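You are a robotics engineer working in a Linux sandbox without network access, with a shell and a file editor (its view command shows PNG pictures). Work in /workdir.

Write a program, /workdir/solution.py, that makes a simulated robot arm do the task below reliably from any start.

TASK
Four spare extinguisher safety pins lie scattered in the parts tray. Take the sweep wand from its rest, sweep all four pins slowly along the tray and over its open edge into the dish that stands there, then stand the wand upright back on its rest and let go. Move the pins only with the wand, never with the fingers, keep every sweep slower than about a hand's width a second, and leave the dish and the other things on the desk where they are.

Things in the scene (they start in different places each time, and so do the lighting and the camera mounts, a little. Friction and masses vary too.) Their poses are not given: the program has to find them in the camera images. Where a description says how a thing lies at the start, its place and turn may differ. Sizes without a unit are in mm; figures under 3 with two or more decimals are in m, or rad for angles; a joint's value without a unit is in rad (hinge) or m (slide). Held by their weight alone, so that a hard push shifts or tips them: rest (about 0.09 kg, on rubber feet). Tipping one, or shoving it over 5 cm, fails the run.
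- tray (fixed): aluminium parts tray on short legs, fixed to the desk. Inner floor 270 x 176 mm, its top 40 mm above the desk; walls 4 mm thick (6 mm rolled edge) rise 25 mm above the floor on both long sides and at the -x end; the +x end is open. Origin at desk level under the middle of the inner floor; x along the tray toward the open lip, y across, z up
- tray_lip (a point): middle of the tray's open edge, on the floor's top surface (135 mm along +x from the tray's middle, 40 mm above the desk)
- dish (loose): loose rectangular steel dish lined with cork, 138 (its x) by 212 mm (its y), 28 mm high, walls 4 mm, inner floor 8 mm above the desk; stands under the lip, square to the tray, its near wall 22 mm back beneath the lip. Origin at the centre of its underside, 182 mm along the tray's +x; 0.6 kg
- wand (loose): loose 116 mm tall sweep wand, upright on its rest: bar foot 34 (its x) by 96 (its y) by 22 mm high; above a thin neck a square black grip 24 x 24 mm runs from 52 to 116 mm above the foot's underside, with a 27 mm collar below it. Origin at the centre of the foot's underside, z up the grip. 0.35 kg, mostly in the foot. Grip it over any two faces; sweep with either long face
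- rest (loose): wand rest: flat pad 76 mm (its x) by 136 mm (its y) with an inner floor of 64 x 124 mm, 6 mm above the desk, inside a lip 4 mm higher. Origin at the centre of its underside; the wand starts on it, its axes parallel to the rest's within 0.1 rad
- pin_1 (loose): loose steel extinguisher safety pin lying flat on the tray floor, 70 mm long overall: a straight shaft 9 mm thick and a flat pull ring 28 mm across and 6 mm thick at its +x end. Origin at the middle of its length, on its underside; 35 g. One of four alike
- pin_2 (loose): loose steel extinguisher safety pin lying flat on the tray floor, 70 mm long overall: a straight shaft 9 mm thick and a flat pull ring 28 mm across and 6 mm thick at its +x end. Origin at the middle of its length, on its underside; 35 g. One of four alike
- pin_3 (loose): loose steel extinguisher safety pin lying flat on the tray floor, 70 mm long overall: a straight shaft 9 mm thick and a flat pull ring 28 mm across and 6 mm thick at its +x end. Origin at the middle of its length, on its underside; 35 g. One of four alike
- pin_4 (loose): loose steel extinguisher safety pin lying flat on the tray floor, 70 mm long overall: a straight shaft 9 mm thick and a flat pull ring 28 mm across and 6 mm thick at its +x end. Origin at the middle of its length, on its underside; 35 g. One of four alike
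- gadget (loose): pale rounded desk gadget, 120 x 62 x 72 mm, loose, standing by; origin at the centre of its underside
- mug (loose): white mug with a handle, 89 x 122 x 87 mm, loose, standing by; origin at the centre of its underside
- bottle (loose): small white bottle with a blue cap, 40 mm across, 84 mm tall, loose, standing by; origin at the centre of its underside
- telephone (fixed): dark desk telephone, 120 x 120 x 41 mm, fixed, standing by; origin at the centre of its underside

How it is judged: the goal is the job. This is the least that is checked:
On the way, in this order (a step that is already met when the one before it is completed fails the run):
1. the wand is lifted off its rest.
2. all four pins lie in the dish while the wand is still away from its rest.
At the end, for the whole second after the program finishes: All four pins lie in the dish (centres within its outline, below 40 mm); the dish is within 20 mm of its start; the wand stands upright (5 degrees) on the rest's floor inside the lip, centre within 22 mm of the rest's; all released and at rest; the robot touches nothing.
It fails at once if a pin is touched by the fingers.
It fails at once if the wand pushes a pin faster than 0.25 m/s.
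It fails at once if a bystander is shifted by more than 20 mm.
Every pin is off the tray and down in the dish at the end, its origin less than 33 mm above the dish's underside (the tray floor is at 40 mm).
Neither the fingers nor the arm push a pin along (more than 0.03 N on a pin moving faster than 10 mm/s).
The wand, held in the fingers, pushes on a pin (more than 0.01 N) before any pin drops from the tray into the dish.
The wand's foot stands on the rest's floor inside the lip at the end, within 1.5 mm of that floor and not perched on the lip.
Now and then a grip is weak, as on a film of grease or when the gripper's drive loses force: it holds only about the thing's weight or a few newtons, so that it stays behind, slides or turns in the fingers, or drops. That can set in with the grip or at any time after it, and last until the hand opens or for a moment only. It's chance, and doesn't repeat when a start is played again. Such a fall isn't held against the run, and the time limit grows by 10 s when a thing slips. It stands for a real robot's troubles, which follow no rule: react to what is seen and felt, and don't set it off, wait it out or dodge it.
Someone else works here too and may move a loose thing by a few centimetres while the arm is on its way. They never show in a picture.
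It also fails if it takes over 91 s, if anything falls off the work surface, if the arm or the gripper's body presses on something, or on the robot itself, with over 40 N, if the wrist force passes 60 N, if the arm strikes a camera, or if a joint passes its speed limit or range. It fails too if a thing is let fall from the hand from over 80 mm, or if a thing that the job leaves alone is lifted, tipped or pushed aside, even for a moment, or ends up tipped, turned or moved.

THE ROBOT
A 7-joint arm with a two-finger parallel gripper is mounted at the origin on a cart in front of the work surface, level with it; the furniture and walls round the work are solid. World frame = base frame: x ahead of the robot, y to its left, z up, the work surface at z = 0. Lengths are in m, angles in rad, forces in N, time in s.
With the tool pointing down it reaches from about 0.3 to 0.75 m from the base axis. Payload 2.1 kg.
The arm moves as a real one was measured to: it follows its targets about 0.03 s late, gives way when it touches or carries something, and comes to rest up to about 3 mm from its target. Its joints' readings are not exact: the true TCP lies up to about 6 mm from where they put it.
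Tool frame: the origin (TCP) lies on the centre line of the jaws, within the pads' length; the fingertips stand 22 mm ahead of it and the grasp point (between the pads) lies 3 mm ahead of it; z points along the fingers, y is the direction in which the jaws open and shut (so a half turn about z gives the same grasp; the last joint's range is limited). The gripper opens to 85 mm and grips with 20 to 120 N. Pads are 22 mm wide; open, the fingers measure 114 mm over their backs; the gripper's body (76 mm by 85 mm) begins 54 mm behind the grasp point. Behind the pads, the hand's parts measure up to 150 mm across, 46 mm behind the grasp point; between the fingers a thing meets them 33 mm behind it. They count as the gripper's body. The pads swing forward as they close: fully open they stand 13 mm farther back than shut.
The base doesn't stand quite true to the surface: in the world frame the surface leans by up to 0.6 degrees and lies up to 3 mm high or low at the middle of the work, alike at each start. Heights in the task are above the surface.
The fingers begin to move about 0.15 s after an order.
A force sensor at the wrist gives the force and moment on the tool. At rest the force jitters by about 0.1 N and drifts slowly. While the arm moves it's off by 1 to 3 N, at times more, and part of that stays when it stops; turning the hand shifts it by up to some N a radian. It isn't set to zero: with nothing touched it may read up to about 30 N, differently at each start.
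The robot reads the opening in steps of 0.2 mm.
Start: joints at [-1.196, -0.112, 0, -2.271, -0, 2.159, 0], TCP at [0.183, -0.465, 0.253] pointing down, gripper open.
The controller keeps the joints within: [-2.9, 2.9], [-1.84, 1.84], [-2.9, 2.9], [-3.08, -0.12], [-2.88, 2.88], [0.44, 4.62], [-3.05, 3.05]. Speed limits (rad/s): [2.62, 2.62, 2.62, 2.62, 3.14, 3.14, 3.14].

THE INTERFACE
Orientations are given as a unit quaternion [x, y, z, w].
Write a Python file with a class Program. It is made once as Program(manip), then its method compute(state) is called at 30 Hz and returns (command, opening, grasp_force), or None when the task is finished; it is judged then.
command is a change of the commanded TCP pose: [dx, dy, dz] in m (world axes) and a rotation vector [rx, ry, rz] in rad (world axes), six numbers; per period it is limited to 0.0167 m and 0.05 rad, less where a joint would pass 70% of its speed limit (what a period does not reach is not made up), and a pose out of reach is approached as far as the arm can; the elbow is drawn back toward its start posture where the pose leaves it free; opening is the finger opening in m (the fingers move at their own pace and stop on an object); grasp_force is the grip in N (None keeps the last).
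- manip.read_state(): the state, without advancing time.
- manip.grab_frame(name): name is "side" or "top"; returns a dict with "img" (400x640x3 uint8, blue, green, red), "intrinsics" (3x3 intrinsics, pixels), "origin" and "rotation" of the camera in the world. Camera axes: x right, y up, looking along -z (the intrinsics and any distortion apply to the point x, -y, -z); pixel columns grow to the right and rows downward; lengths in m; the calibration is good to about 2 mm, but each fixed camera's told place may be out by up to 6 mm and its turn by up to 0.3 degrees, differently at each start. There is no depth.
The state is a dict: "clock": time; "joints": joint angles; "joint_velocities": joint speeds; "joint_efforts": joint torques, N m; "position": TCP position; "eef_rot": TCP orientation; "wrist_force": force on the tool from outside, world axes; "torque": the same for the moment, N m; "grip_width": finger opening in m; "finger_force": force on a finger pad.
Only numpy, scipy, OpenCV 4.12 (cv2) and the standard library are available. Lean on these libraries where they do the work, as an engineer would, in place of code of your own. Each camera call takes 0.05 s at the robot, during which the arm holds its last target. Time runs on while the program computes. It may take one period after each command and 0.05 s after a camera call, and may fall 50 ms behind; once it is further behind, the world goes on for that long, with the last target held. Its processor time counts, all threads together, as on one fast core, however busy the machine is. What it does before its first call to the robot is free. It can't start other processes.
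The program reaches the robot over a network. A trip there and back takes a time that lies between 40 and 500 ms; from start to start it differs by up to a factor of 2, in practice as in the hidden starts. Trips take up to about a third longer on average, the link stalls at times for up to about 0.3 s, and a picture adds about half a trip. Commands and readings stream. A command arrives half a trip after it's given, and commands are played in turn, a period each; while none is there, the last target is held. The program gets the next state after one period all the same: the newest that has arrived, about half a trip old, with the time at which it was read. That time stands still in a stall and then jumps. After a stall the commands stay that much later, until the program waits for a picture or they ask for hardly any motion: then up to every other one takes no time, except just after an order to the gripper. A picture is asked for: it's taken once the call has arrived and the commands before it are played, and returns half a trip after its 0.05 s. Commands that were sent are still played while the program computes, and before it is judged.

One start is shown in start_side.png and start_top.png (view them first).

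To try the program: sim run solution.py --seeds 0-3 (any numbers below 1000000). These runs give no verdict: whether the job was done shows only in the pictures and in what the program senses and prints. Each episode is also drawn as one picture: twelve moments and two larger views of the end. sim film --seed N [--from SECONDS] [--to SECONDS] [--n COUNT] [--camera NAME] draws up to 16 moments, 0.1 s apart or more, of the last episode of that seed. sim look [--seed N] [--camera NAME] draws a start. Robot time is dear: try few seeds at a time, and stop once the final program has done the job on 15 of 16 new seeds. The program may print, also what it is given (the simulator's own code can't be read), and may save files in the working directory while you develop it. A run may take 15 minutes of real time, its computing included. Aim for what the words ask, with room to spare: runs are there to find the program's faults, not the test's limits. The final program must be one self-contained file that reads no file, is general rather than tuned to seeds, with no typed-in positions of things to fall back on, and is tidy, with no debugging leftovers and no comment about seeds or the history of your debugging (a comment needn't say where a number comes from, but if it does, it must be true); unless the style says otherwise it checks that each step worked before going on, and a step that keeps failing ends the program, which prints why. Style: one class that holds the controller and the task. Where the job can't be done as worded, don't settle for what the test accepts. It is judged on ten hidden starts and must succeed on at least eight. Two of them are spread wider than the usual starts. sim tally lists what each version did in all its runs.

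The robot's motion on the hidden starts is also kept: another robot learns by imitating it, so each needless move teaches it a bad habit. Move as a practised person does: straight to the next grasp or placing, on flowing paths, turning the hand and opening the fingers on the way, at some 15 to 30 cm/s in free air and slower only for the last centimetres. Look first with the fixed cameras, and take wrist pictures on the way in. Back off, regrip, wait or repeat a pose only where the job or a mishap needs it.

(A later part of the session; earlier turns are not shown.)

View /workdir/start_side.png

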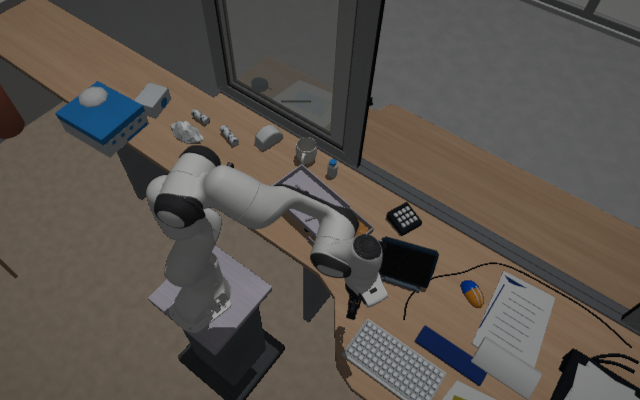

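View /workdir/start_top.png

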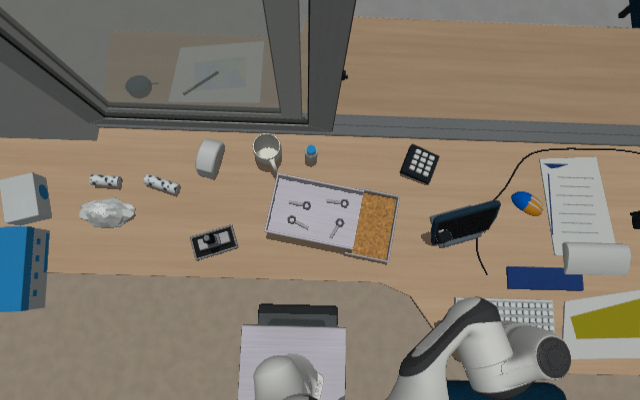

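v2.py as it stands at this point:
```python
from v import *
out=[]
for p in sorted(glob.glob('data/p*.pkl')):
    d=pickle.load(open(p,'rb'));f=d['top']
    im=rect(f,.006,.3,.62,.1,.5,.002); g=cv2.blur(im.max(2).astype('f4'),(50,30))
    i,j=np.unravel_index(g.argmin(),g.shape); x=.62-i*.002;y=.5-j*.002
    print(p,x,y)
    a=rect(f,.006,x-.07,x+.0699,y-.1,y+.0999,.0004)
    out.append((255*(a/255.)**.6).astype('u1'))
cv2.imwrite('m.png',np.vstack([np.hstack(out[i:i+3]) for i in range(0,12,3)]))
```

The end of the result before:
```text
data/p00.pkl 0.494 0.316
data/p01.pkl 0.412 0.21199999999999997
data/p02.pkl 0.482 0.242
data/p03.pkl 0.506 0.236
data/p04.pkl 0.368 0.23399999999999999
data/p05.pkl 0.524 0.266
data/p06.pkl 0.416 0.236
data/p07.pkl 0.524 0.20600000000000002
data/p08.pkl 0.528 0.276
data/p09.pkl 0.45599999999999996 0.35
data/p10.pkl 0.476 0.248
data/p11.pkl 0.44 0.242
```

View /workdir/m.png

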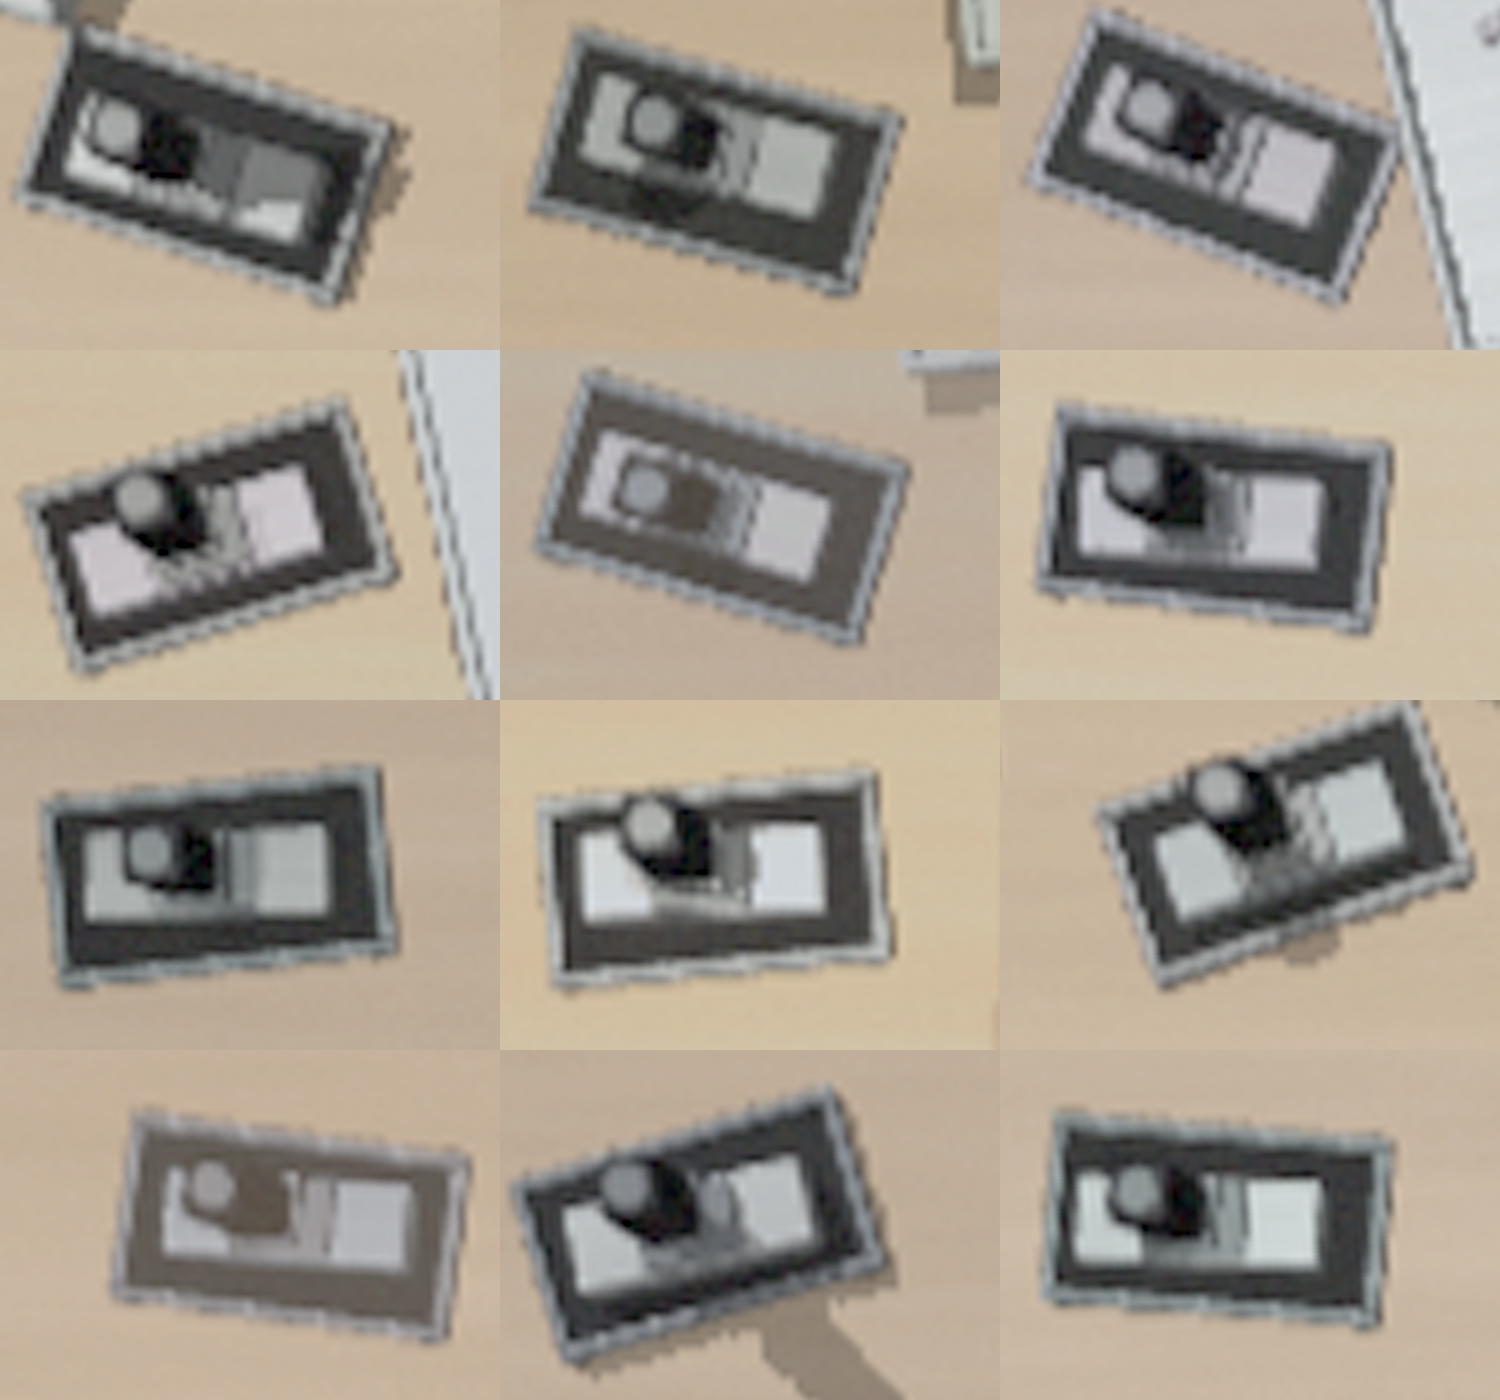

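```bash
cd /workdir; mkdir -p looks; time (for s in $(seq 100 159); do p=$(sim look --seed $s --camera top | awk '{print $2}'); mv $p looks/$s.png; done)
cat > per.py <<'E'
import cv2, numpy as np
from scipy.spatial.transform import Rotation
def rot2(a):
    c,s=np.cos(a),np.sin(a); return np.array([[c,-s],[s,c]])
def prep(f):
    im=f['img'].astype('f4')+4
    return dict(R=Rotation.from_quat(f['rotation']).as_matrix(),o=np.array(f['origin']),K=f['intrinsics'],img=f['img'],
      light=np.log(im.mean(2)), warm=np.log(im[...,2]/im[...,0]))
def project(v,P):
    q=(P-v['o'])@v['R'];K=v['K']
    return np.stack([K[0,2]-K[0,0]*q[...,0]/q[...,2],K[1,2]+K[1,1]*q[...,1]/q[...,2]],-1).astype('f4')
def sample(v,ch,P):
    return cv2.remap(v[ch],project(v,P),None,cv2.INTER_LINEAR,borderMode=cv2.BORDER_REPLICATE)
def place(pose,P):
    pose=np.asarray(pose)[...,None,:];c,s=np.cos(pose[...,2]),np.sin(pose[...,2])
    x=pose[...,0]+c*P[:,0]-s*P[:,1];y=pose[...,1]+s*P[:,0]+c*P[:,1]
    return np.stack([x,y,x*0+P[:,2]],-1)
def edge(a,b,z,d=.003,step=.006):
    "pairs: high side on left of a->b"
    a,b=np.array(a),np.array(b);L=np.linalg.norm(b-a);n=max(2,int(L/step))
    p=a+(b-a)*((np.arange(n)+.5)/n)[:,None];l=np.array([a[1]-b[1],b[0]-a[0]])/L*d
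    return np.stack([np.c_[p+l,np.full(n,z)],np.c_[p-l,np.full(n,z)]])
def tray_model(eye=None):
    w,b,l=.093,-.140,.135
    def z(vis): return .04 if vis else .065
    e=eye if eye is not None else (0,0)
    return np.concatenate([edge((b,w),(.11,w),z(e[1]>w)),edge((.11,-w),(b,-w),z(e[1]<-w)),edge((b,-w),(b,w),z(e[0]<b)),edge((l,.085),(l,-.085),.04,step=.003)],1)
def rest_model():
    x,y=.032,.062
    return np.concatenate([edge(a,b,.009) for a,b in (((x,y),(x,-y)),((x,-y),(-x,-y)),((-x,-y),(-x,y)),((-x,y),(x,y)))],1)
def wand_model(z0=.006):
    x,y,z=.017,.048,z0+.022
    E=[edge(a,b,z,step=.003) for s in (1,-1) for a,b in (((s*x,s*.022),(s*x,s*y)),((s*x,s*y),(-s*x,s*y)),((-s*x,s*y),(-s*x,s*.022)))]
    a=np.arange(16)*np.pi/8
    E.append(np.stack([np.c_[r*np.cos(a),r*np.sin(a),a*0+z0+.116] for r in (.006,.012)]))
    return np.concatenate(E,1)
def score(v,ch,M,poses,sc):
    d=sample(v,ch,place(poses,M[0]))-sample(v,ch,place(poses,M[1]))
    return np.tanh(d/sc).mean(-1)
def refine(v,ch,M,pose,sc,span=.008,turn=.08):
    g=np.stack(np.meshgrid(*[np.linspace(-1,1,5)]*3),-1).reshape(-1,3)*[span,span,turn]
    for k in range(5):
        P=pose+g*.5**k;s=score(v,ch,M,P,sc);pose=P[s.argmax()]
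    return pose,s.max()
def grid(pose,xs,ys,z):
    X,Y=np.meshgrid(xs,ys,indexing='ij')
    return place(pose,np.c_[X.ravel(),Y.ravel(),np.full(X.size,z)]).reshape(len(xs),len(ys),3)
def search(v,ch,z,kernel,yaws,half,n=3):
    r=.004;xs=np.arange(.2,.85,r);ys=np.arange(-.55,.6,r)
    im=sample(v,ch,grid((0,0,0),xs,ys,z))
    t=np.arange(-half,half+1)*r;G=np.stack(np.meshgrid(t,t,indexing='ij'),-1)
    S=[]
    for a in yaws:
        L=G@rot2(a);k=kernel(L[...,0],L[...,1]).astype('f4')
        S.append(cv2.filter2D(im,-1,k))
    S=np.array(S);best=S.max(0);out=[]
    for _ in range(n):
        i,j=np.unravel_index(best.argmax(),best.shape);out.append(np.array([xs[i],ys[j],yaws[S[:,i,j].argmax()]]))
        best[max(i-12,0):i+12,max(j-12,0):j+12]=-9
    return out
def box(x,y,cx,hx,hy): return (abs(x-cx)<hx)&(abs(y)<hy)
def find_tray(v):
    def k(x,y):
        f=box(x,y,0,.135,.09);c=box(x,y,.19,.055,.1);o=box(x,y,-.015,.15,.12)&~f
        return c/c.sum()+o/o.sum()-2*f/f.sum()
    out=[]
    for p in search(v,'warm',.04,k,np.arange(0,2*np.pi,np.pi/18),68,2):
        for _ in range(2):
            eye=(v['o'][:2]-p[:2])@rot2(p[2])
            p,s=refine(v,'warm',tray_model(eye),p,.4)
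        out.append((p,s))
    return max(out,key=lambda t:t[1])
def find_rest(v):
    def k(x,y):
        w=box(x,y,0,.017,.048)&(abs(y)>.02);f=box(x,y,0,.032,.062)&~box(x,y,0,.019,.05);o=box(x,y,0,.042,.072)&~box(x,y,0,.032,.062)
        return .3*w/w.sum()+.7*o/o.sum()-f/f.sum()
    out=[refine(v,'light',rest_model(),p,.6) for p in search(v,'light',.01,k,np.arange(0,np.pi,np.pi/18),21,5)]
    return sorted(out,key=lambda t:-t[1])
def find_pins(v,tray):
    r=.0015;xs=np.arange(-.135,.1351,r);ys=np.arange(-.087,.0871,r)
    im=sample(v,'light',grid(tray,xs,ys,.045))
    bg=cv2.morphologyEx(im,cv2.MORPH_CLOSE,cv2.getStructuringElement(cv2.MORPH_ELLIPSE,(11,11)))
    dark=bg-im
    a=np.arange(12)*np.pi/6
    def sh(dx,dy): return cv2.warpAffine(dark,np.array([[1,0,-dy/r],[0,1,-dx/r]]),dark.shape[::-1])
    ring=np.sort([sh(.0105*np.cos(t),.0105*np.sin(t)) for t in a],0)[1:5].mean(0)-.5*dark
    out=[]
    for _ in range(5):
        i,j=np.unravel_index(ring.argmax(),ring.shape);s=ring[i,j];c=np.array([xs[i],ys[j]])
        cv2.circle(ring,(int(j),int(i)),14,-1,-1)
        th=np.arange(0,2*np.pi,np.pi/45)
        S=np.stack(np.meshgrid(np.arange(.017,.056,.002),np.arange(-.006,.0061,.0015),indexing='ij'),-1).reshape(-1,2)
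        P=place(np.c_[np.tile(c,(len(th),1)),th],np.c_[S,S[:,0]*0])
        d=cv2.remap(dark,((P[...,1]-ys[0])/r).astype('f4'),((P[...,0]-xs[0])/r).astype('f4'),cv2.INTER_LINEAR)
        d=d*((abs(P[...,1])<.08)&(P[...,0]>-.128))
        d=np.sqrt(d.reshape(len(th),-1,9).mean(2).clip(0)).mean(1)
        out.append((c,th[d.argmax()],s,d.max()))
    return out,dark
E
cat > t1.py <<'E'
from per import *
import pickle,glob,time
F=[pickle.load(open(p,'rb'))['top'] for p in sorted(glob.glob('data/p*.pkl'))]
print(np.array([f['origin'] for f in F]).round(3))
f0=dict(F[0]);f0['origin']=np.mean([f['origin'] for f in F],0);f0['rotation']=Rotation.from_quat([f['rotation'] for f in F]).mean().as_quat()
F+=[dict(f0,img=cv2.imread(p)) for p in sorted(glob.glob('looks/*.png'))]
ims=[];allp=[]
np.set_printoptions(precision=3,suppress=True,linewidth=200)
for n,f in enumerate(F):
    t=time.process_time();v=prep(f);tr,s=find_tray(v);t1=time.process_time();R=find_rest(v);w,sw=refine(v,'light',wand_model(),R[0][0],.6);t2=time.process_time();pins,dark=find_pins(v,tr)
    print(n,tr,'%.2f'%s,R[0][0],'%.2f %.2f'%(R[0][1],R[1][1]),w-R[0][0],'%.2f'%sw,np.array([p[2] for p in pins]),'%.2f %.2f %.2f'%(t1-t,t2-t1,time.process_time()-t2))
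    xs=np.arange(-.15,.16,.001);ys=np.arange(-.105,.105,.001)
    im=cv2.remap(f['img'],project(v,grid(tr,xs,ys,.042)),None,cv2.INTER_CUBIC)
    px=lambda p:(int((p[1]+.105)*1000),int((p[0]+.15)*1000))
    cv2.rectangle(im,px((-.135,-.088)),px((.135,.088)),(0,255,0))
    for c,th,s,d in pins[:4]:
        cv2.line(im,px(c),px(c+.056*np.array([np.cos(th),np.sin(th)])),(0,0,255))
    allp.append([[*c,th] for c,th,s,d in pins[:4]])
    ims.append(im)
np.save('pins.npy',allp)
for k in range(2): cv2.imwrite(f'm{k}.png',np.vstack([np.hstack(ims[i:i+9]) for i in range(36*k,36*k+36,9)]))
E
python3 t1.py
```

View /workdir/m0.png

View /workdir/m1.png

```text
[[ 0.292 -0.041  1.375]
 [ 0.306 -0.034  1.346]
 [ 0.307 -0.041  1.37 ]
 [ 0.282 -0.035  1.373]
 [ 0.29  -0.054  1.374]
 [ 0.308 -0.035  1.342]
 [ 0.307 -0.025  1.343]
 [ 0.281 -0.029  1.364]
 [ 0.28  -0.04   1.37 ]
 [ 0.295 -0.039  1.376]
 [ 0.283 -0.037  1.344]
 [ 0.287 -0.043  1.376]]
0 [ 0.564 -0.094  4.139] 0.79 [0.499 0.336 2.818] 0.97 0.64 [-0.005 -0.003  0.05 ] 0.92 [0.719 0.7   0.682 0.596 0.174] 0.17 0.07 0.01
1 [ 0.556 -0.011  4.81 ] 0.78 [0.418 0.227 2.87 ] 0.95 0.65 [ 0.004 -0.003  0.047] 0.93 [0.696 0.692 0.689 0.663 0.017] 0.16 0.07 0.01
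2 [0.525 0.037 4.954] 0.77 [0.49  0.256 2.768] 0.96 0.59 [ 0.001 -0.004  0.038] 0.95 [0.827 0.787 0.747 0.726 0.063] 0.16 0.07 0.01
3 [0.515 0.016 4.919] 0.79 [0.502 0.253 0.287] 0.95 0.66 [-0.007  0.001  0.01 ] 0.93 [0.761 0.726 0.725 0.698 0.013] 0.16 0.07 0.01
4 [0.526 0.031 4.78 ] 0.71 [0.375 0.247 2.855] 0.88 0.51 [-0.001  0.001 -0.01 ] 0.86 [0.621 0.62  0.606 0.57  0.007] 0.16 0.07 0.01
5 [ 0.488 -0.031  4.563] 0.76 [0.527 0.281 3.02 ] 0.96 0.63 [-0.002 -0.001  0.055] 0.92 [0.75  0.706 0.695 0.662 0.023] 0.16 0.09 0.01
6 [ 0.547 -0.046  4.114] 0.79 [0.415 0.249 0.103] 0.97 0.64 [ 0.    -0.002 -0.077] 0.97 [0.828 0.807 0.801 0.786 0.033] 0.19 0.07 0.01
7 [ 0.471 -0.044  4.665] 0.85 [0.523 0.222 0.083] 0.90 0.66 [-0.002  0.    -0.045] 0.92 [0.764 0.764 0.757 0.673 0.005] 0.17 0.07 0.01
8 [ 0.538 -0.024  4.912] 0.76 [0.541 0.263 0.344] 0.89 0.70 [-0.004 -0.003  0.005] 0.95 [0.822 0.799 0.792 0.787 0.017] 0.16 0.07 0.01
9 [ 0.53  -0.092  4.196] 0.76 [0.455 0.335 3.007] 0.82 0.58 [ 0.002 -0.005  0.058] 0.83 [0.677 0.647 0.636 0.606 0.013] 0.17 0.08 0.01
10 [ 0.566 -0.009  4.084] 0.76 [0.477 0.27  0.279] 0.95 0.61 [-0.005 -0.003 -0.065] 0.89 [0.81  0.755 0.693 0.433 0.018] 0.17 0.09 0.01
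11 [0.551 0.004 4.107] 0.77 [ 0.442  0.256 -0.08 ] 0.97 0.64 [-0.003  0.001  0.04 ] 0.96 [0.785 0.761 0.716 0.71  0.007] 0.17 0.07 0.01
12 [ 0.523 -0.039  4.747] 0.75 [0.353 0.392 0.012] 0.74 0.48 [-0.003  0.001 -0.02 ] 0.68 [0.673 0.638 0.616 0.613 0.026] 0.16 0.07 0.01
13 [ 0.534 -0.051  4.58 ] 0.67 [0.482 0.243 0.337] 0.87 0.67 [ 0.003 -0.003  0.08 ] 0.94 [0.793 0.765 0.744 0.729 0.041] 0.16 0.07 0.01
14 [ 0.574 -0.115  4.179] 0.74 [0.418 0.354 0.04 ] 0.86 0.58 [-0.001  0.     0.077] 0.82 [0.778 0.72  0.706 0.667 0.039] 0.16 0.07 0.01
15 [ 0.474 -0.089  4.987] 0.74 [0.516 0.238 2.75 ] 0.95 0.69 [-0.004  0.002 -0.04 ] 0.94 [0.772 0.746 0.728 0.72  0.015] 0.17 0.07 0.01
16 [ 0.49  -0.041  4.69 ] 0.71 [0.397 0.232 0.167] 0.96 0.64 [ 0.003  0.005 -0.022] 0.92 [0.796 0.793 0.775 0.773 0.013] 0.17 0.07 0.01
17 [0.45  0.126 4.964] 0.78 [ 0.411  0.383 -0.072] 0.96 0.70 [ 0.002 -0.002  0.03 ] 0.93 [0.722 0.686 0.68  0.675 0.036] 0.16 0.10 0.01
18 [ 0.488 -0.002  4.628] 0.78 [0.514 0.278 0.314] 0.88 0.59 [-0.002 -0.005 -0.045] 0.85 [0.787 0.744 0.715 0.688 0.049] 0.21 0.09 0.01
19 [ 0.506 -0.086  4.478] 0.77 [0.508 0.275 2.987] 0.96 0.69 [ 0.001 -0.004 -0.07 ] 0.95 [0.78  0.741 0.71  0.692 0.043] 0.22 0.10 0.01
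20 [ 0.493 -0.036  4.303] 0.78 [ 0.457  0.24  -0.007] 0.98 0.63 [-0.001  0.004 -0.025] 0.95 [0.825 0.751 0.746 0.74  0.024] 0.21 0.09 0.01
21 [ 0.457 -0.046  4.722] 0.74 [0.436 0.263 0.142] 0.91 0.62 [ 0.004 -0.002  0.005] 0.91 [0.885 0.875 0.832 0.777 0.028] 0.22 0.09 0.01
22 [0.52  0.028 4.605] 0.76 [0.515 0.257 0.127] 0.89 0.63 [ 0.004 -0.003 -0.062] 0.83 [0.771 0.757 0.705 0.646 0.033] 0.22 0.09 0.01
23 [ 0.541 -0.107  4.792] 0.73 [0.411 0.344 2.932] 0.94 0.64 [0.    0.003 0.065] 0.71 [0.765 0.741 0.726 0.695 0.017] 0.22 0.09 0.01
24 [ 0.463 -0.052  4.408] 0.80 [ 0.441  0.272 -0.013] 0.96 0.64 [ 0.001  0.001 -0.035] 0.93 [0.768 0.761 0.74  0.709 0.015] 0.22 0.09 0.01
25 [ 0.517 -0.008  4.605] 0.70 [ 0.418  0.409 -0.025] 0.89 0.72 [0.004 0.001 0.06 ] 0.84 [0.595 0.591 0.59  0.587 0.014] 0.22 0.09 0.01
26 [ 0.606 -0.145  4.605] 0.76 [0.504 0.245 2.793] 0.96 0.66 [0.004 0.002 0.027] 0.96 [0.686 0.656 0.596 0.591 0.027] 0.21 0.09 0.01
27 [ 0.526 -0.011  4.7  ] 0.76 [0.405 0.252 2.753] 0.76 0.68 [ 0.003 -0.004 -0.06 ] 0.74 [0.667 0.665 0.661 0.641 0.02 ] 0.22 0.10 0.01
28 [ 0.561 -0.018  4.485] 0.74 [ 0.345  0.459 -0.062] 0.82 0.42 [-0.001  0.003  0.053] 0.73 [0.619 0.611 0.589 0.581 0.025] 0.23 0.10 0.01
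29 [ 0.505 -0.119  4.603] 0.79 [0.38  0.392 2.763] 0.89 0.59 [ 0.001 -0.003 -0.002] 0.81 [0.639 0.633 0.571 0.487 0.022] 0.22 0.10 0.01
30 [0.485 0.071 4.398] 0.74 [0.4   0.444 2.843] 0.96 0.69 [-0.    -0.004 -0.018] 0.87 [0.741 0.721 0.69  0.657 0.064] 0.22 0.10 0.01
31 [0.481 0.016 4.762] 0.74 [0.362 0.423 0.399] 0.81 0.72 [ 0.005 -0.003 -0.008] 0.80 [0.819 0.797 0.748 0.697 0.011] 0.22 0.10 0.01
32 [ 0.58  -0.092  4.792] 0.76 [0.434 0.329 0.22 ] 0.96 0.65 [-0.001 -0.006  0.01 ] 0.91 [0.776 0.761 0.735 0.732 0.013] 0.22 0.10 0.01
33 [ 0.594 -0.1    4.356] 0.60 [0.482 0.273 2.795] 0.81 0.48 [-0.001 -0.001  0.007] 0.77 [0.615 0.602 0.582 0.545 0.033] 0.22 0.10 0.01
34 [ 0.567 -0.018  4.141] 0.69 [0.542 0.268 2.785] 0.79 0.49 [ 0.004  0.001 -0.022] 0.82 [0.646 0.64  0.635 0.599 0.015] 0.22 0.10 0.01
35 [ 0.587 -0.019  4.463] 0.79 [0.419 0.421 0.284] 0.91 0.63 [-0.002  0.002 -0.04 ] 0.81 [0.712 0.71  0.676 0.568 0.02 ] 0.22 0.10 0.01
36 [ 0.518 -0.086  4.224] 0.78 [ 0.417  0.406 -0.04 ] 0.95 0.64 [ 0.006 -0.004  0.04 ] 0.88 [0.833 0.828 0.794 0.765 0.022] 0.21 0.09 0.01
37 [ 0.517 -0.046  4.398] 0.78 [0.478 0.275 0.257] 0.79 0.49 [-0.003  0.004  0.032] 0.76 [0.629 0.623 0.619 0.618 0.01 ] 0.22 0.09 0.01
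38 [ 0.488 -0.002  4.725] 0.77 [0.436 0.336 0.237] 0.97 0.63 [-0.004  0.    -0.095] 0.92 [0.729 0.718 0.709 0.684 0.087] 0.22 0.09 0.01
39 [ 0.546 -0.143  4.623] 0.74 [0.46  0.365 0.025] 0.91 0.48 [ 0.    -0.002 -0.018] 0.85 [0.688 0.662 0.626 0.624 0.011] 0.22 0.10 0.01
40 [ 0.567 -0.014  4.545] 0.79 [0.384 0.35  3.06 ] 0.92 0.63 [-0.001  0.003 -0.083] 0.89 [0.811 0.788 0.774 0.741 0.011] 0.19 0.08 0.01
41 [ 0.504 -0.092  4.453] 0.78 [ 0.432  0.347 -0.052] 0.96 0.64 [-0.003 -0.003 -0.035] 0.94 [0.835 0.783 0.776 0.774 0.013] 0.17 0.07 0.01
42 [ 0.512 -0.088  4.279] 0.75 [0.409 0.358 0.088] 0.97 0.65 [-0.002 -0.006 -0.045] 0.97 [0.674 0.666 0.662 0.661 0.016] 0.17 0.07 0.01
43 [ 0.494 -0.025  4.775] 0.77 [0.417 0.395 0.18 ] 0.93 0.67 [ 0.002 -0.005  0.   ] 0.87 [0.796 0.77  0.747 0.734 0.04 ] 0.17 0.07 0.01
44 [ 0.523 -0.022  4.672] 0.78 [0.434 0.446 2.875] 0.95 0.72 [-0.003  0.002 -0.002] 0.86 [0.724 0.671 0.656 0.633 0.022] 0.16 0.07 0.01
45 [ 0.551 -0.077  5.014] 0.72 [0.412 0.271 0.364] 0.75 0.60 [-0.005  0.    -0.075] 0.81 [0.568 0.562 0.53  0.508 0.06 ] 0.16 0.07 0.01
46 [0.492 0.106 5.089] 0.77 [0.426 0.316 0.055] 0.92 0.59 [ 0.001  0.003 -0.058] 0.88 [0.908 0.877 0.856 0.829 0.029] 0.16 0.07 0.01
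47 [ 0.556 -0.023  5.021] 0.70 [0.492 0.406 2.957] 0.83 0.61 [-0.001  0.001  0.033] 0.71 [0.665 0.657 0.613 0.61  0.035] 0.16 0.07 0.01
48 [ 0.538 -0.021  4.862] 0.70 [ 0.451  0.289 -0.022] 0.93 0.61 [ 0.002 -0.001 -0.008] 0.94 [0.626 0.56  0.554 0.521 0.01 ] 0.16 0.07 0.01
49 [0.575 0.032 4.513] 0.80 [0.388 0.277 0.394] 0.98 0.67 [-0.002 -0.005 -0.02 ] 0.94 [0.788 0.779 0.763 0.756 0.01 ] 0.16 0.07 0.01
50 [ 0.504 -0.068  4.707] 0.75 [0.431 0.35  2.932] 0.82 0.50 [-0.004 -0.002  0.018] 0.75 [0.618 0.582 0.578 0.576 0.018] 0.16 0.07 0.01
51 [ 0.462 -0.046  4.49 ] 0.74 [0.37  0.252 0.324] 0.89 0.65 [-0.004  0.     0.03 ] 0.87 [0.775 0.749 0.74  0.702 0.02 ] 0.17 0.07 0.01
52 [0.528 0.01  4.388] 0.75 [0.539 0.288 0.167] 0.87 0.67 [-0.004 -0.003  0.1  ] 0.87 [0.794 0.793 0.747 0.733 0.016] 0.16 0.07 0.01
53 [ 0.483 -0.041  4.388] 0.79 [ 0.471  0.205 -0.045] 0.95 0.65 [ 0.002 -0.006  0.068] 0.92 [0.888 0.872 0.825 0.741 0.075] 0.16 0.07 0.01
54 [ 0.464 -0.009  5.263] 0.78 [0.385 0.279 0.262] 0.85 0.52 [0.001 0.001 0.055] 0.86 [0.685 0.675 0.665 0.632 0.011] 0.16 0.07 0.01
55 [0.531 0.013 4.381] 0.67 [0.561 0.27  0.025] 0.75 0.65 [ 0.001 -0.002 -0.02 ] 0.74 [0.618 0.615 0.613 0.597 0.035] 0.17 0.07 0.01
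56 [ 0.571 -0.011  4.373] 0.74 [0.466 0.358 0.262] 0.87 0.50 [-0.003 -0.005  0.09 ] 0.80 [0.594 0.586 0.549 0.544 0.04 ] 0.17 0.07 0.01
57 [ 0.587 -0.083  4.161] 0.78 [0.468 0.341 3.032] 0.97 0.64 [ 0.003 -0.008 -0.002] 0.94 [0.815 0.793 0.789 0.749 0.062] 0.17 0.07 0.01
58 [0.498 0.026 4.962] 0.68 [0.412 0.28  0.417] 0.82 0.55 [-0.    -0.005  0.037] 0.78 [0.75  0.744 0.692 0.679 0.013] 0.16 0.07 0.01
59 [ 0.507 -0.054  4.381] 0.81 [0.413 0.23  0.247] 0.97 0.64 [-0.003 -0.005 -0.038] 0.95 [0.924 0.907 0.883 0.829 0.016] 0.16 0.07 0.01
60 [ 0.487 -0.084  4.967] 0.80 [0.379 0.288 2.965] 0.94 0.64 [-0.002  0.     0.06 ] 0.91 [0.891 0.838 0.82  0.745 0.017] 0.17 0.07 0.01
61 [ 0.569 -0.099  4.5  ] 0.79 [0.439 0.359 0.075] 0.96 0.67 [ 0.001 -0.005 -0.045] 0.94 [0.776 0.773 0.772 0.73  0.019] 0.17 0.07 0.01
62 [ 0.551 -0.058  4.49 ] 0.72 [0.425 0.2   2.853] 0.97 0.66 [-0.002  0.001 -0.045] 0.94 [0.722 0.711 0.689 0.666 0.01 ] 0.16 0.07 0.01
63 [ 0.589 -0.095  4.441] 0.73 [0.442 0.287 2.788] 0.68 0.48 [0.003 0.002 0.04 ] 0.69 [0.449 0.414 0.413 0.401 0.023] 0.16 0.07 0.01
64 [ 0.465 -0.113  4.416] 0.82 [ 0.412  0.392 -0.042] 0.95 0.61 [-0.002 -0.006  0.065] 0.92 [0.812 0.796 0.749 0.732 0.019] 0.16 0.07 0.01
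65 [ 0.496 -0.047  4.952] 0.73 [0.468 0.316 0.095] 0.78 0.52 [ 0.003 -0.005 -0.025] 0.81 [0.625 0.618 0.591 0.58  0.046] 0.17 0.08 0.01
66 [ 0.601 -0.067  4.416] 0.76 [0.465 0.407 2.987] 0.93 0.59 [ 0.001 -0.001 -0.035] 0.83 [0.74  0.695 0.673 0.665 0.033] 0.19 0.10 0.01
67 [0.49  0.128 4.792] 0.75 [0.403 0.374 2.853] 0.96 0.66 [-0.002 -0.003 -0.025] 0.89 [0.753 0.731 0.719 0.711 0.009] 0.21 0.10 0.01
68 [ 0.457 -0.127  4.585] 0.78 [0.369 0.281 0.222] 0.95 0.64 [ 0.004 -0.007 -0.065] 0.93 [0.647 0.642 0.616 0.592 0.069] 0.21 0.10 0.01
69 [ 0.544 -0.061  4.381] 0.74 [0.511 0.259 2.97 ] 0.96 0.64 [-0.002  0.     0.045] 0.89 [0.799 0.761 0.755 0.751 0.031] 0.22 0.09 0.01
70 [ 0.461 -0.013  4.565] 0.71 [0.465 0.275 0.08 ] 0.73 0.54 [-0.     0.003  0.078] 0.71 [0.589 0.553 0.541 0.53  0.014] 0.19 0.08 0.01
71 [ 0.552 -0.058  4.61 ] 0.78 [0.356 0.336 3.007] 0.94 0.62 [ 0.001 -0.004 -0.005] 0.88 [0.771 0.75  0.74  0.735 0.026] 0.18 0.08 0.01

real	3m29.792s
user	0m2.133s
sys	0m0.553s
```

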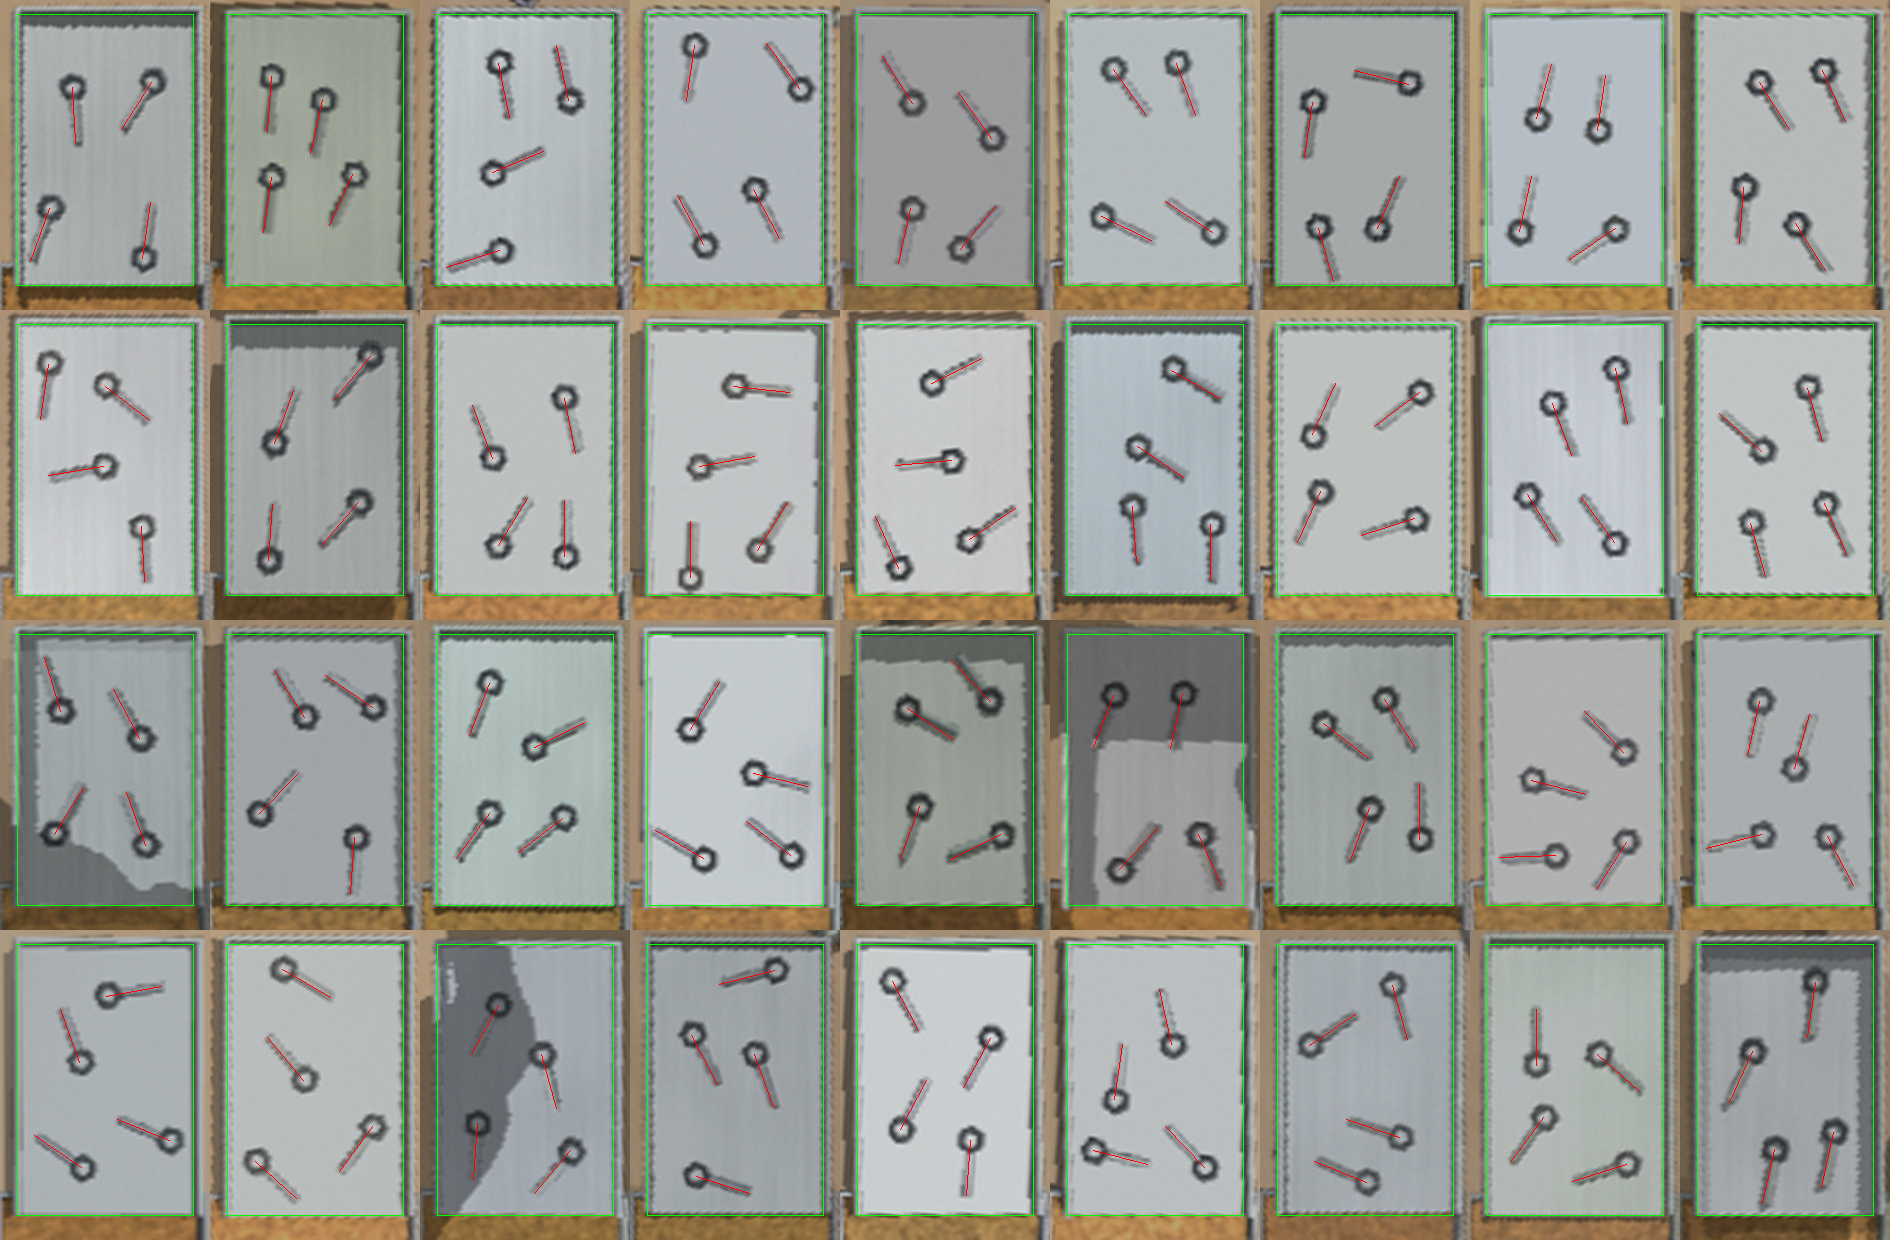

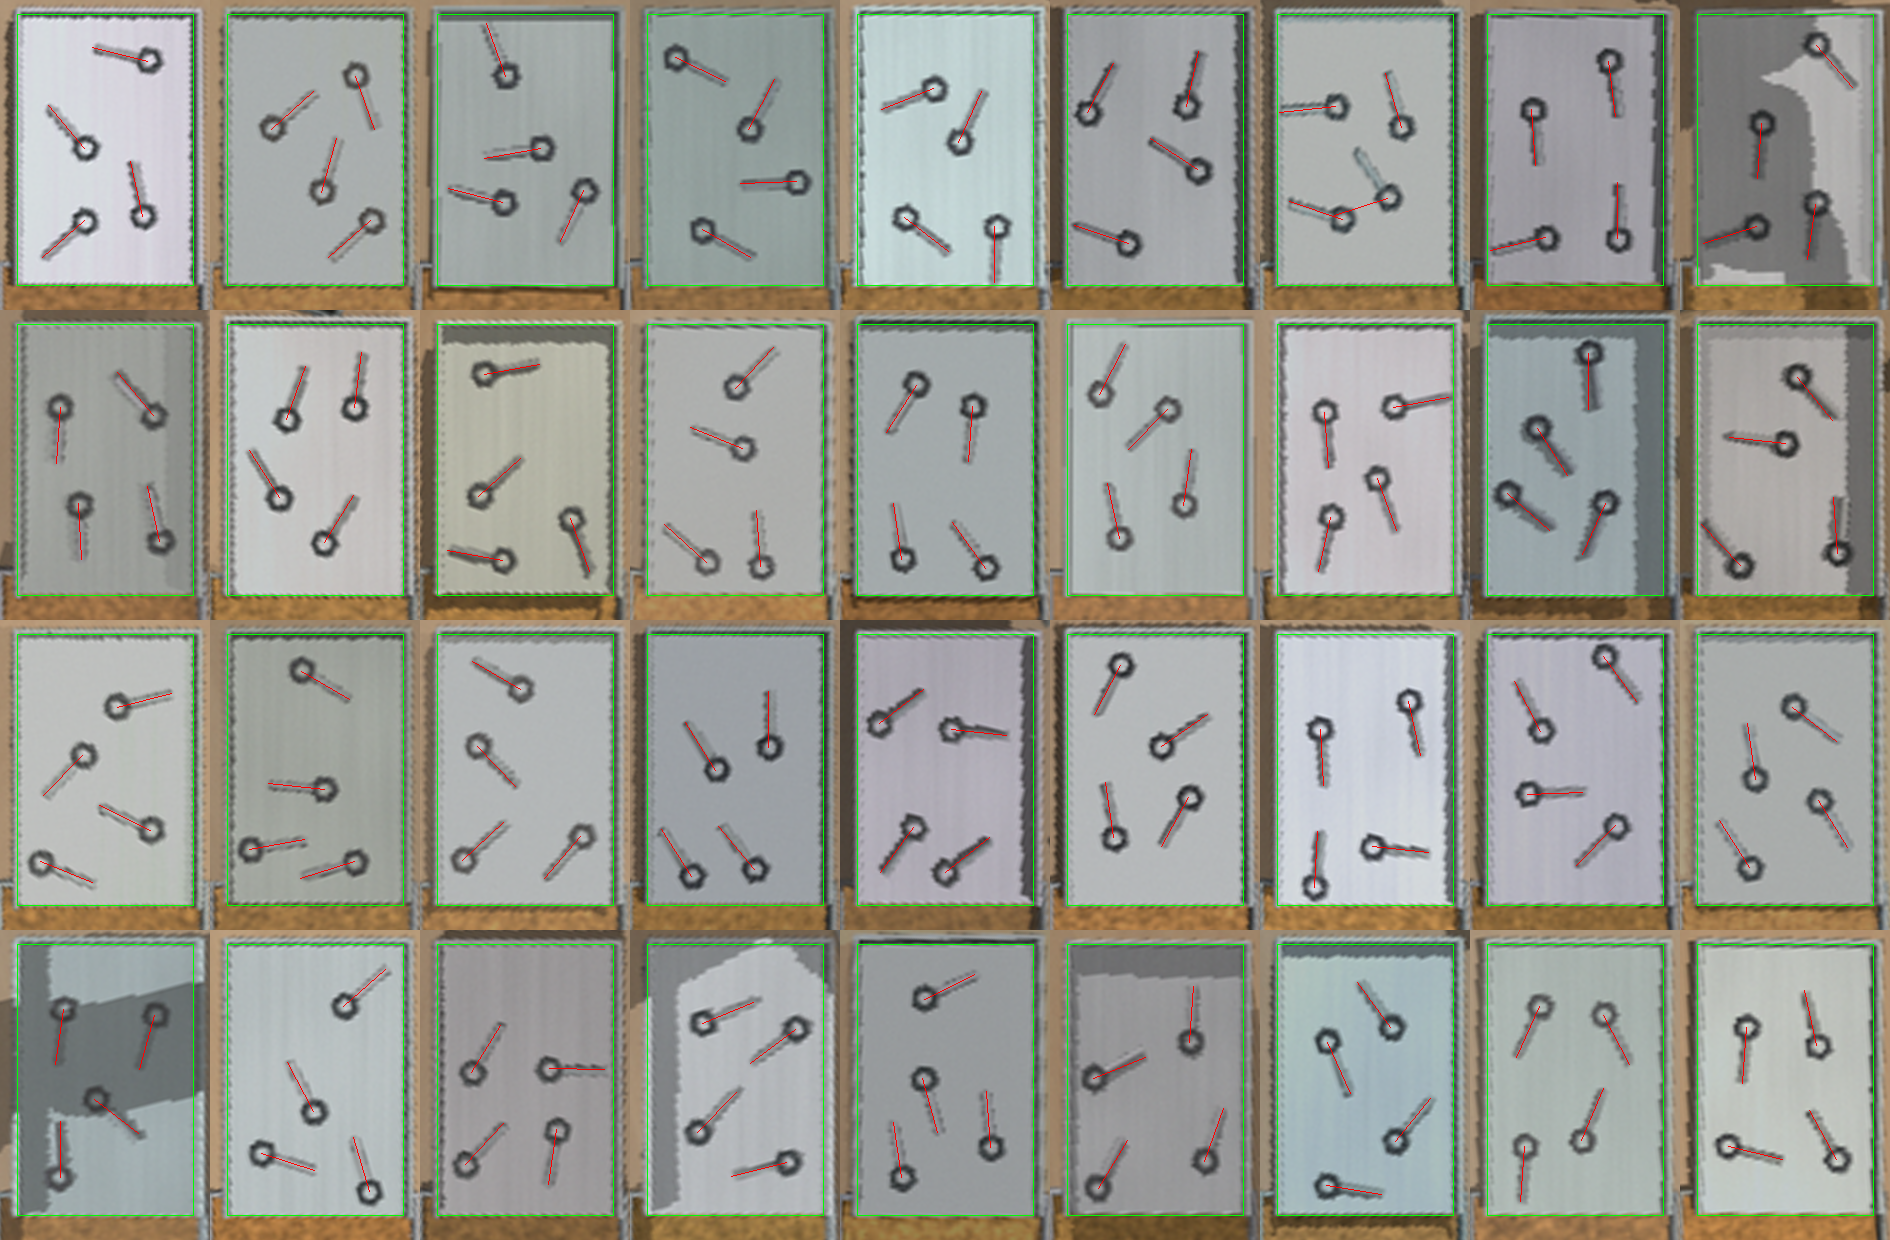

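```bash
cd /workdir; python3 -c "
import numpy as np
np.set_printoptions(precision=0,suppress=True,linewidth=200)
p=np.load('pins.npy');u=np.stack([np.cos(p[...,2]),np.sin(p[...,2])],-1);c=p[...,:2]+.021*u;t=p[...,:2]+.056*u
print(c.min((0,1))*1e3,c.max((0,1))*1e3)
g=np.minimum(p[...,0]-.014,t[...,0])+.135
print(np.sort(g.min(1))*1e3);print(np.sort(np.sort(g,1)[:,1])*1e3)
"
cat > exp1.py <<'E'
import sys; sys.path.insert(0,'/workdir')
from per import *
import pickle,time
class Program:
    def __init__(s,m):
        s.m=m;s.g=s.task();s.log=[];s.pics={};s.open=.056;s.tag=''
    def compute(s,st):
        s.st=st
        try: p=next(s.g)
        except StopIteration:
            pickle.dump((s.log,s.pics,s.info),open('data/e%d.pkl'%int(s.info['tr'][0]*1e4),'wb'));return None
        d=p-s.cmd;s.cmd=p.copy();s.log.append((s.tag,st,p.copy()))
        return np.r_[d[:3],0,0,d[3]],s.open,80
    def go(s,p,v=.25):
        a=s.cmd.copy();p=np.array(p,float);T=max(np.linalg.norm((p-a)[:3])/v*1.5,abs(p-a)[3]*1.5/1.2,.5);n=int(T*30)
        for i in range(1,n+1):
            u=i/n;yield a+(p-a)*u*u*(3-2*u)
    def wait(s,t):
        for _ in range(int(t*30)): yield s.cmd
    def pic(s,n):
        s.pics[n]=dict(top=s.m.grab_frame('top'),side=s.m.grab_frame('side'),st=s.m.read_state())
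    def touch(s,d,n):
        s.tag='pre';yield from s.wait(.4)
        f0=s.st['wrist_force'].copy();s.tag=n;d=np.array(d)
        for i in range(120):
            yield s.cmd+np.r_[d*.012/30,0]
            if (s.st['wrist_force']-f0)@d<-5: break
        yield from s.wait(.4)
        yield from s.go(s.cmd-np.r_[d*.012,0],.02);s.tag=''
    def task(s):
        x=Rotation.from_quat(s.st['eef_rot']).as_matrix()[:,0]
        s.cmd=np.r_[s.st['position'],np.arctan2(x[1],x[0])]
        s.pic('start');v=prep(s.pics['start']['top']);tr,_=find_tray(v);r=find_rest(v)[0][0];w,_=refine(v,'light',wand_model(),r,.6)
        s.info=dict(tr=tr,r=r,w=w)
        th=(w[2]+np.pi/2)%np.pi-np.pi
        yield from s.go([.4,0,.24,th]);yield from s.go([*w[:2],.175,th]);s.pic('hover')
        yield from s.go([*w[:2],.103,th],.1);yield from s.wait(.3);s.pic('down')
        s.open=0;s.tag='close';yield from s.wait(1.2);s.pic('closed');s.tag='lift'
        yield from s.go([*w[:2],.18,th],.15);yield from s.wait(.4);s.pic('lift');s.tag=''
        t2=(tr[2]+np.pi)%np.pi-np.pi/2
        P=lambda x,y,h:np.r_[tr[:2]+rot2(tr[2])@[x,y],.137+h,t2]
        yield from s.go(P(-.098,.02,.043));yield from s.wait(.3);s.pic('over')
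        yield from s.go(P(-.098,.02,.016),.1)
        yield from s.touch(np.r_[rot2(tr[2])@[-1,0],0],'back')
        yield from s.touch(np.r_[rot2(tr[2])@[0,1],0],'side');s.pic('corner')
        yield from s.touch([0,0,-1],'floor');s.tag='run'
        yield from s.go(P(.16,.02,.016),.06);s.tag=''
        yield from s.go(P(.16,.02,.043));s.pic('end')
        yield from s.go([*w[:2],.18,th]);yield from s.go([*w[:2],.11,th],.1)
        yield from s.touch([0,0,-1],'rest');yield from s.go([*w[:2],.103,th],.1);s.open=.056;yield from s.wait(.8)
        yield from s.go([*w[:2],.18,th]);s.pic('done')
E
sim run exp1.py --seeds 4-4; sim run exp1.py --seeds 7-7; ls data
```

```text
[-104.  -63.] [109.  57.]
[ 7.  9. 10. 12. 15. 16. 16. 16. 18. 20. 22. 22. 23. 23. 24. 24. 25. 26. 26. 27. 27. 28. 29. 30. 31. 31. 33. 33. 34. 34. 34. 35. 36. 37. 37. 37. 39. 41. 42. 42. 44. 45. 46. 46. 46. 47. 47. 48. 48.
 48. 48. 49. 50. 51. 51. 52. 52. 54. 54. 54. 55. 57. 57. 58. 58. 59. 60. 60. 64. 69. 77. 80.]
[ 28.  34.  40.  41.  42.  46.  47.  48.  48.  54.  54.  57.  57.  58.  58.  60.  60.  64.  64.  65.  66.  67.  69.  69.  69.  70.  70.  70.  73.  73.  75.  76.  76.  77.  78.  78.  79.  80.  80.
  81.  81.  81.  81.  84.  88.  88.  89.  89.  90.  91.  92.  93.  94.  96.  96.  97.  99. 102. 105. 106. 108. 109. 113. 117. 120. 120. 121. 124. 127. 132. 134. 141.]
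seed 4: ran (45.46 s, 0.19 s of it while the program computed)
  peaks (forces smoothed over 0.04 s; joint_speed as a share of its limit): {'wrist_N': 11.67, 'joint_speed': 0.49}
seed 4 drawn, picture: /workdir/pics/film_13_4.png
1 run
seed 7: ran (44.19 s, 0.23 s of it while the program computed)
  peaks (forces smoothed over 0.04 s; joint_speed as a share of its limit): {'wrist_N': 8.9, 'joint_speed': 0.41}
seed 7 drawn, picture: /workdir/pics/film_14_7.png
1 run
e4875.pkl
e5472.pkl
p00.pkl
p01.pkl
p02.pkl
p03.pkl
p04.pkl
p05.pkl
p06.pkl
p07.pkl
p08.pkl
p09.pkl
p10.pkl
p11.pkl
```

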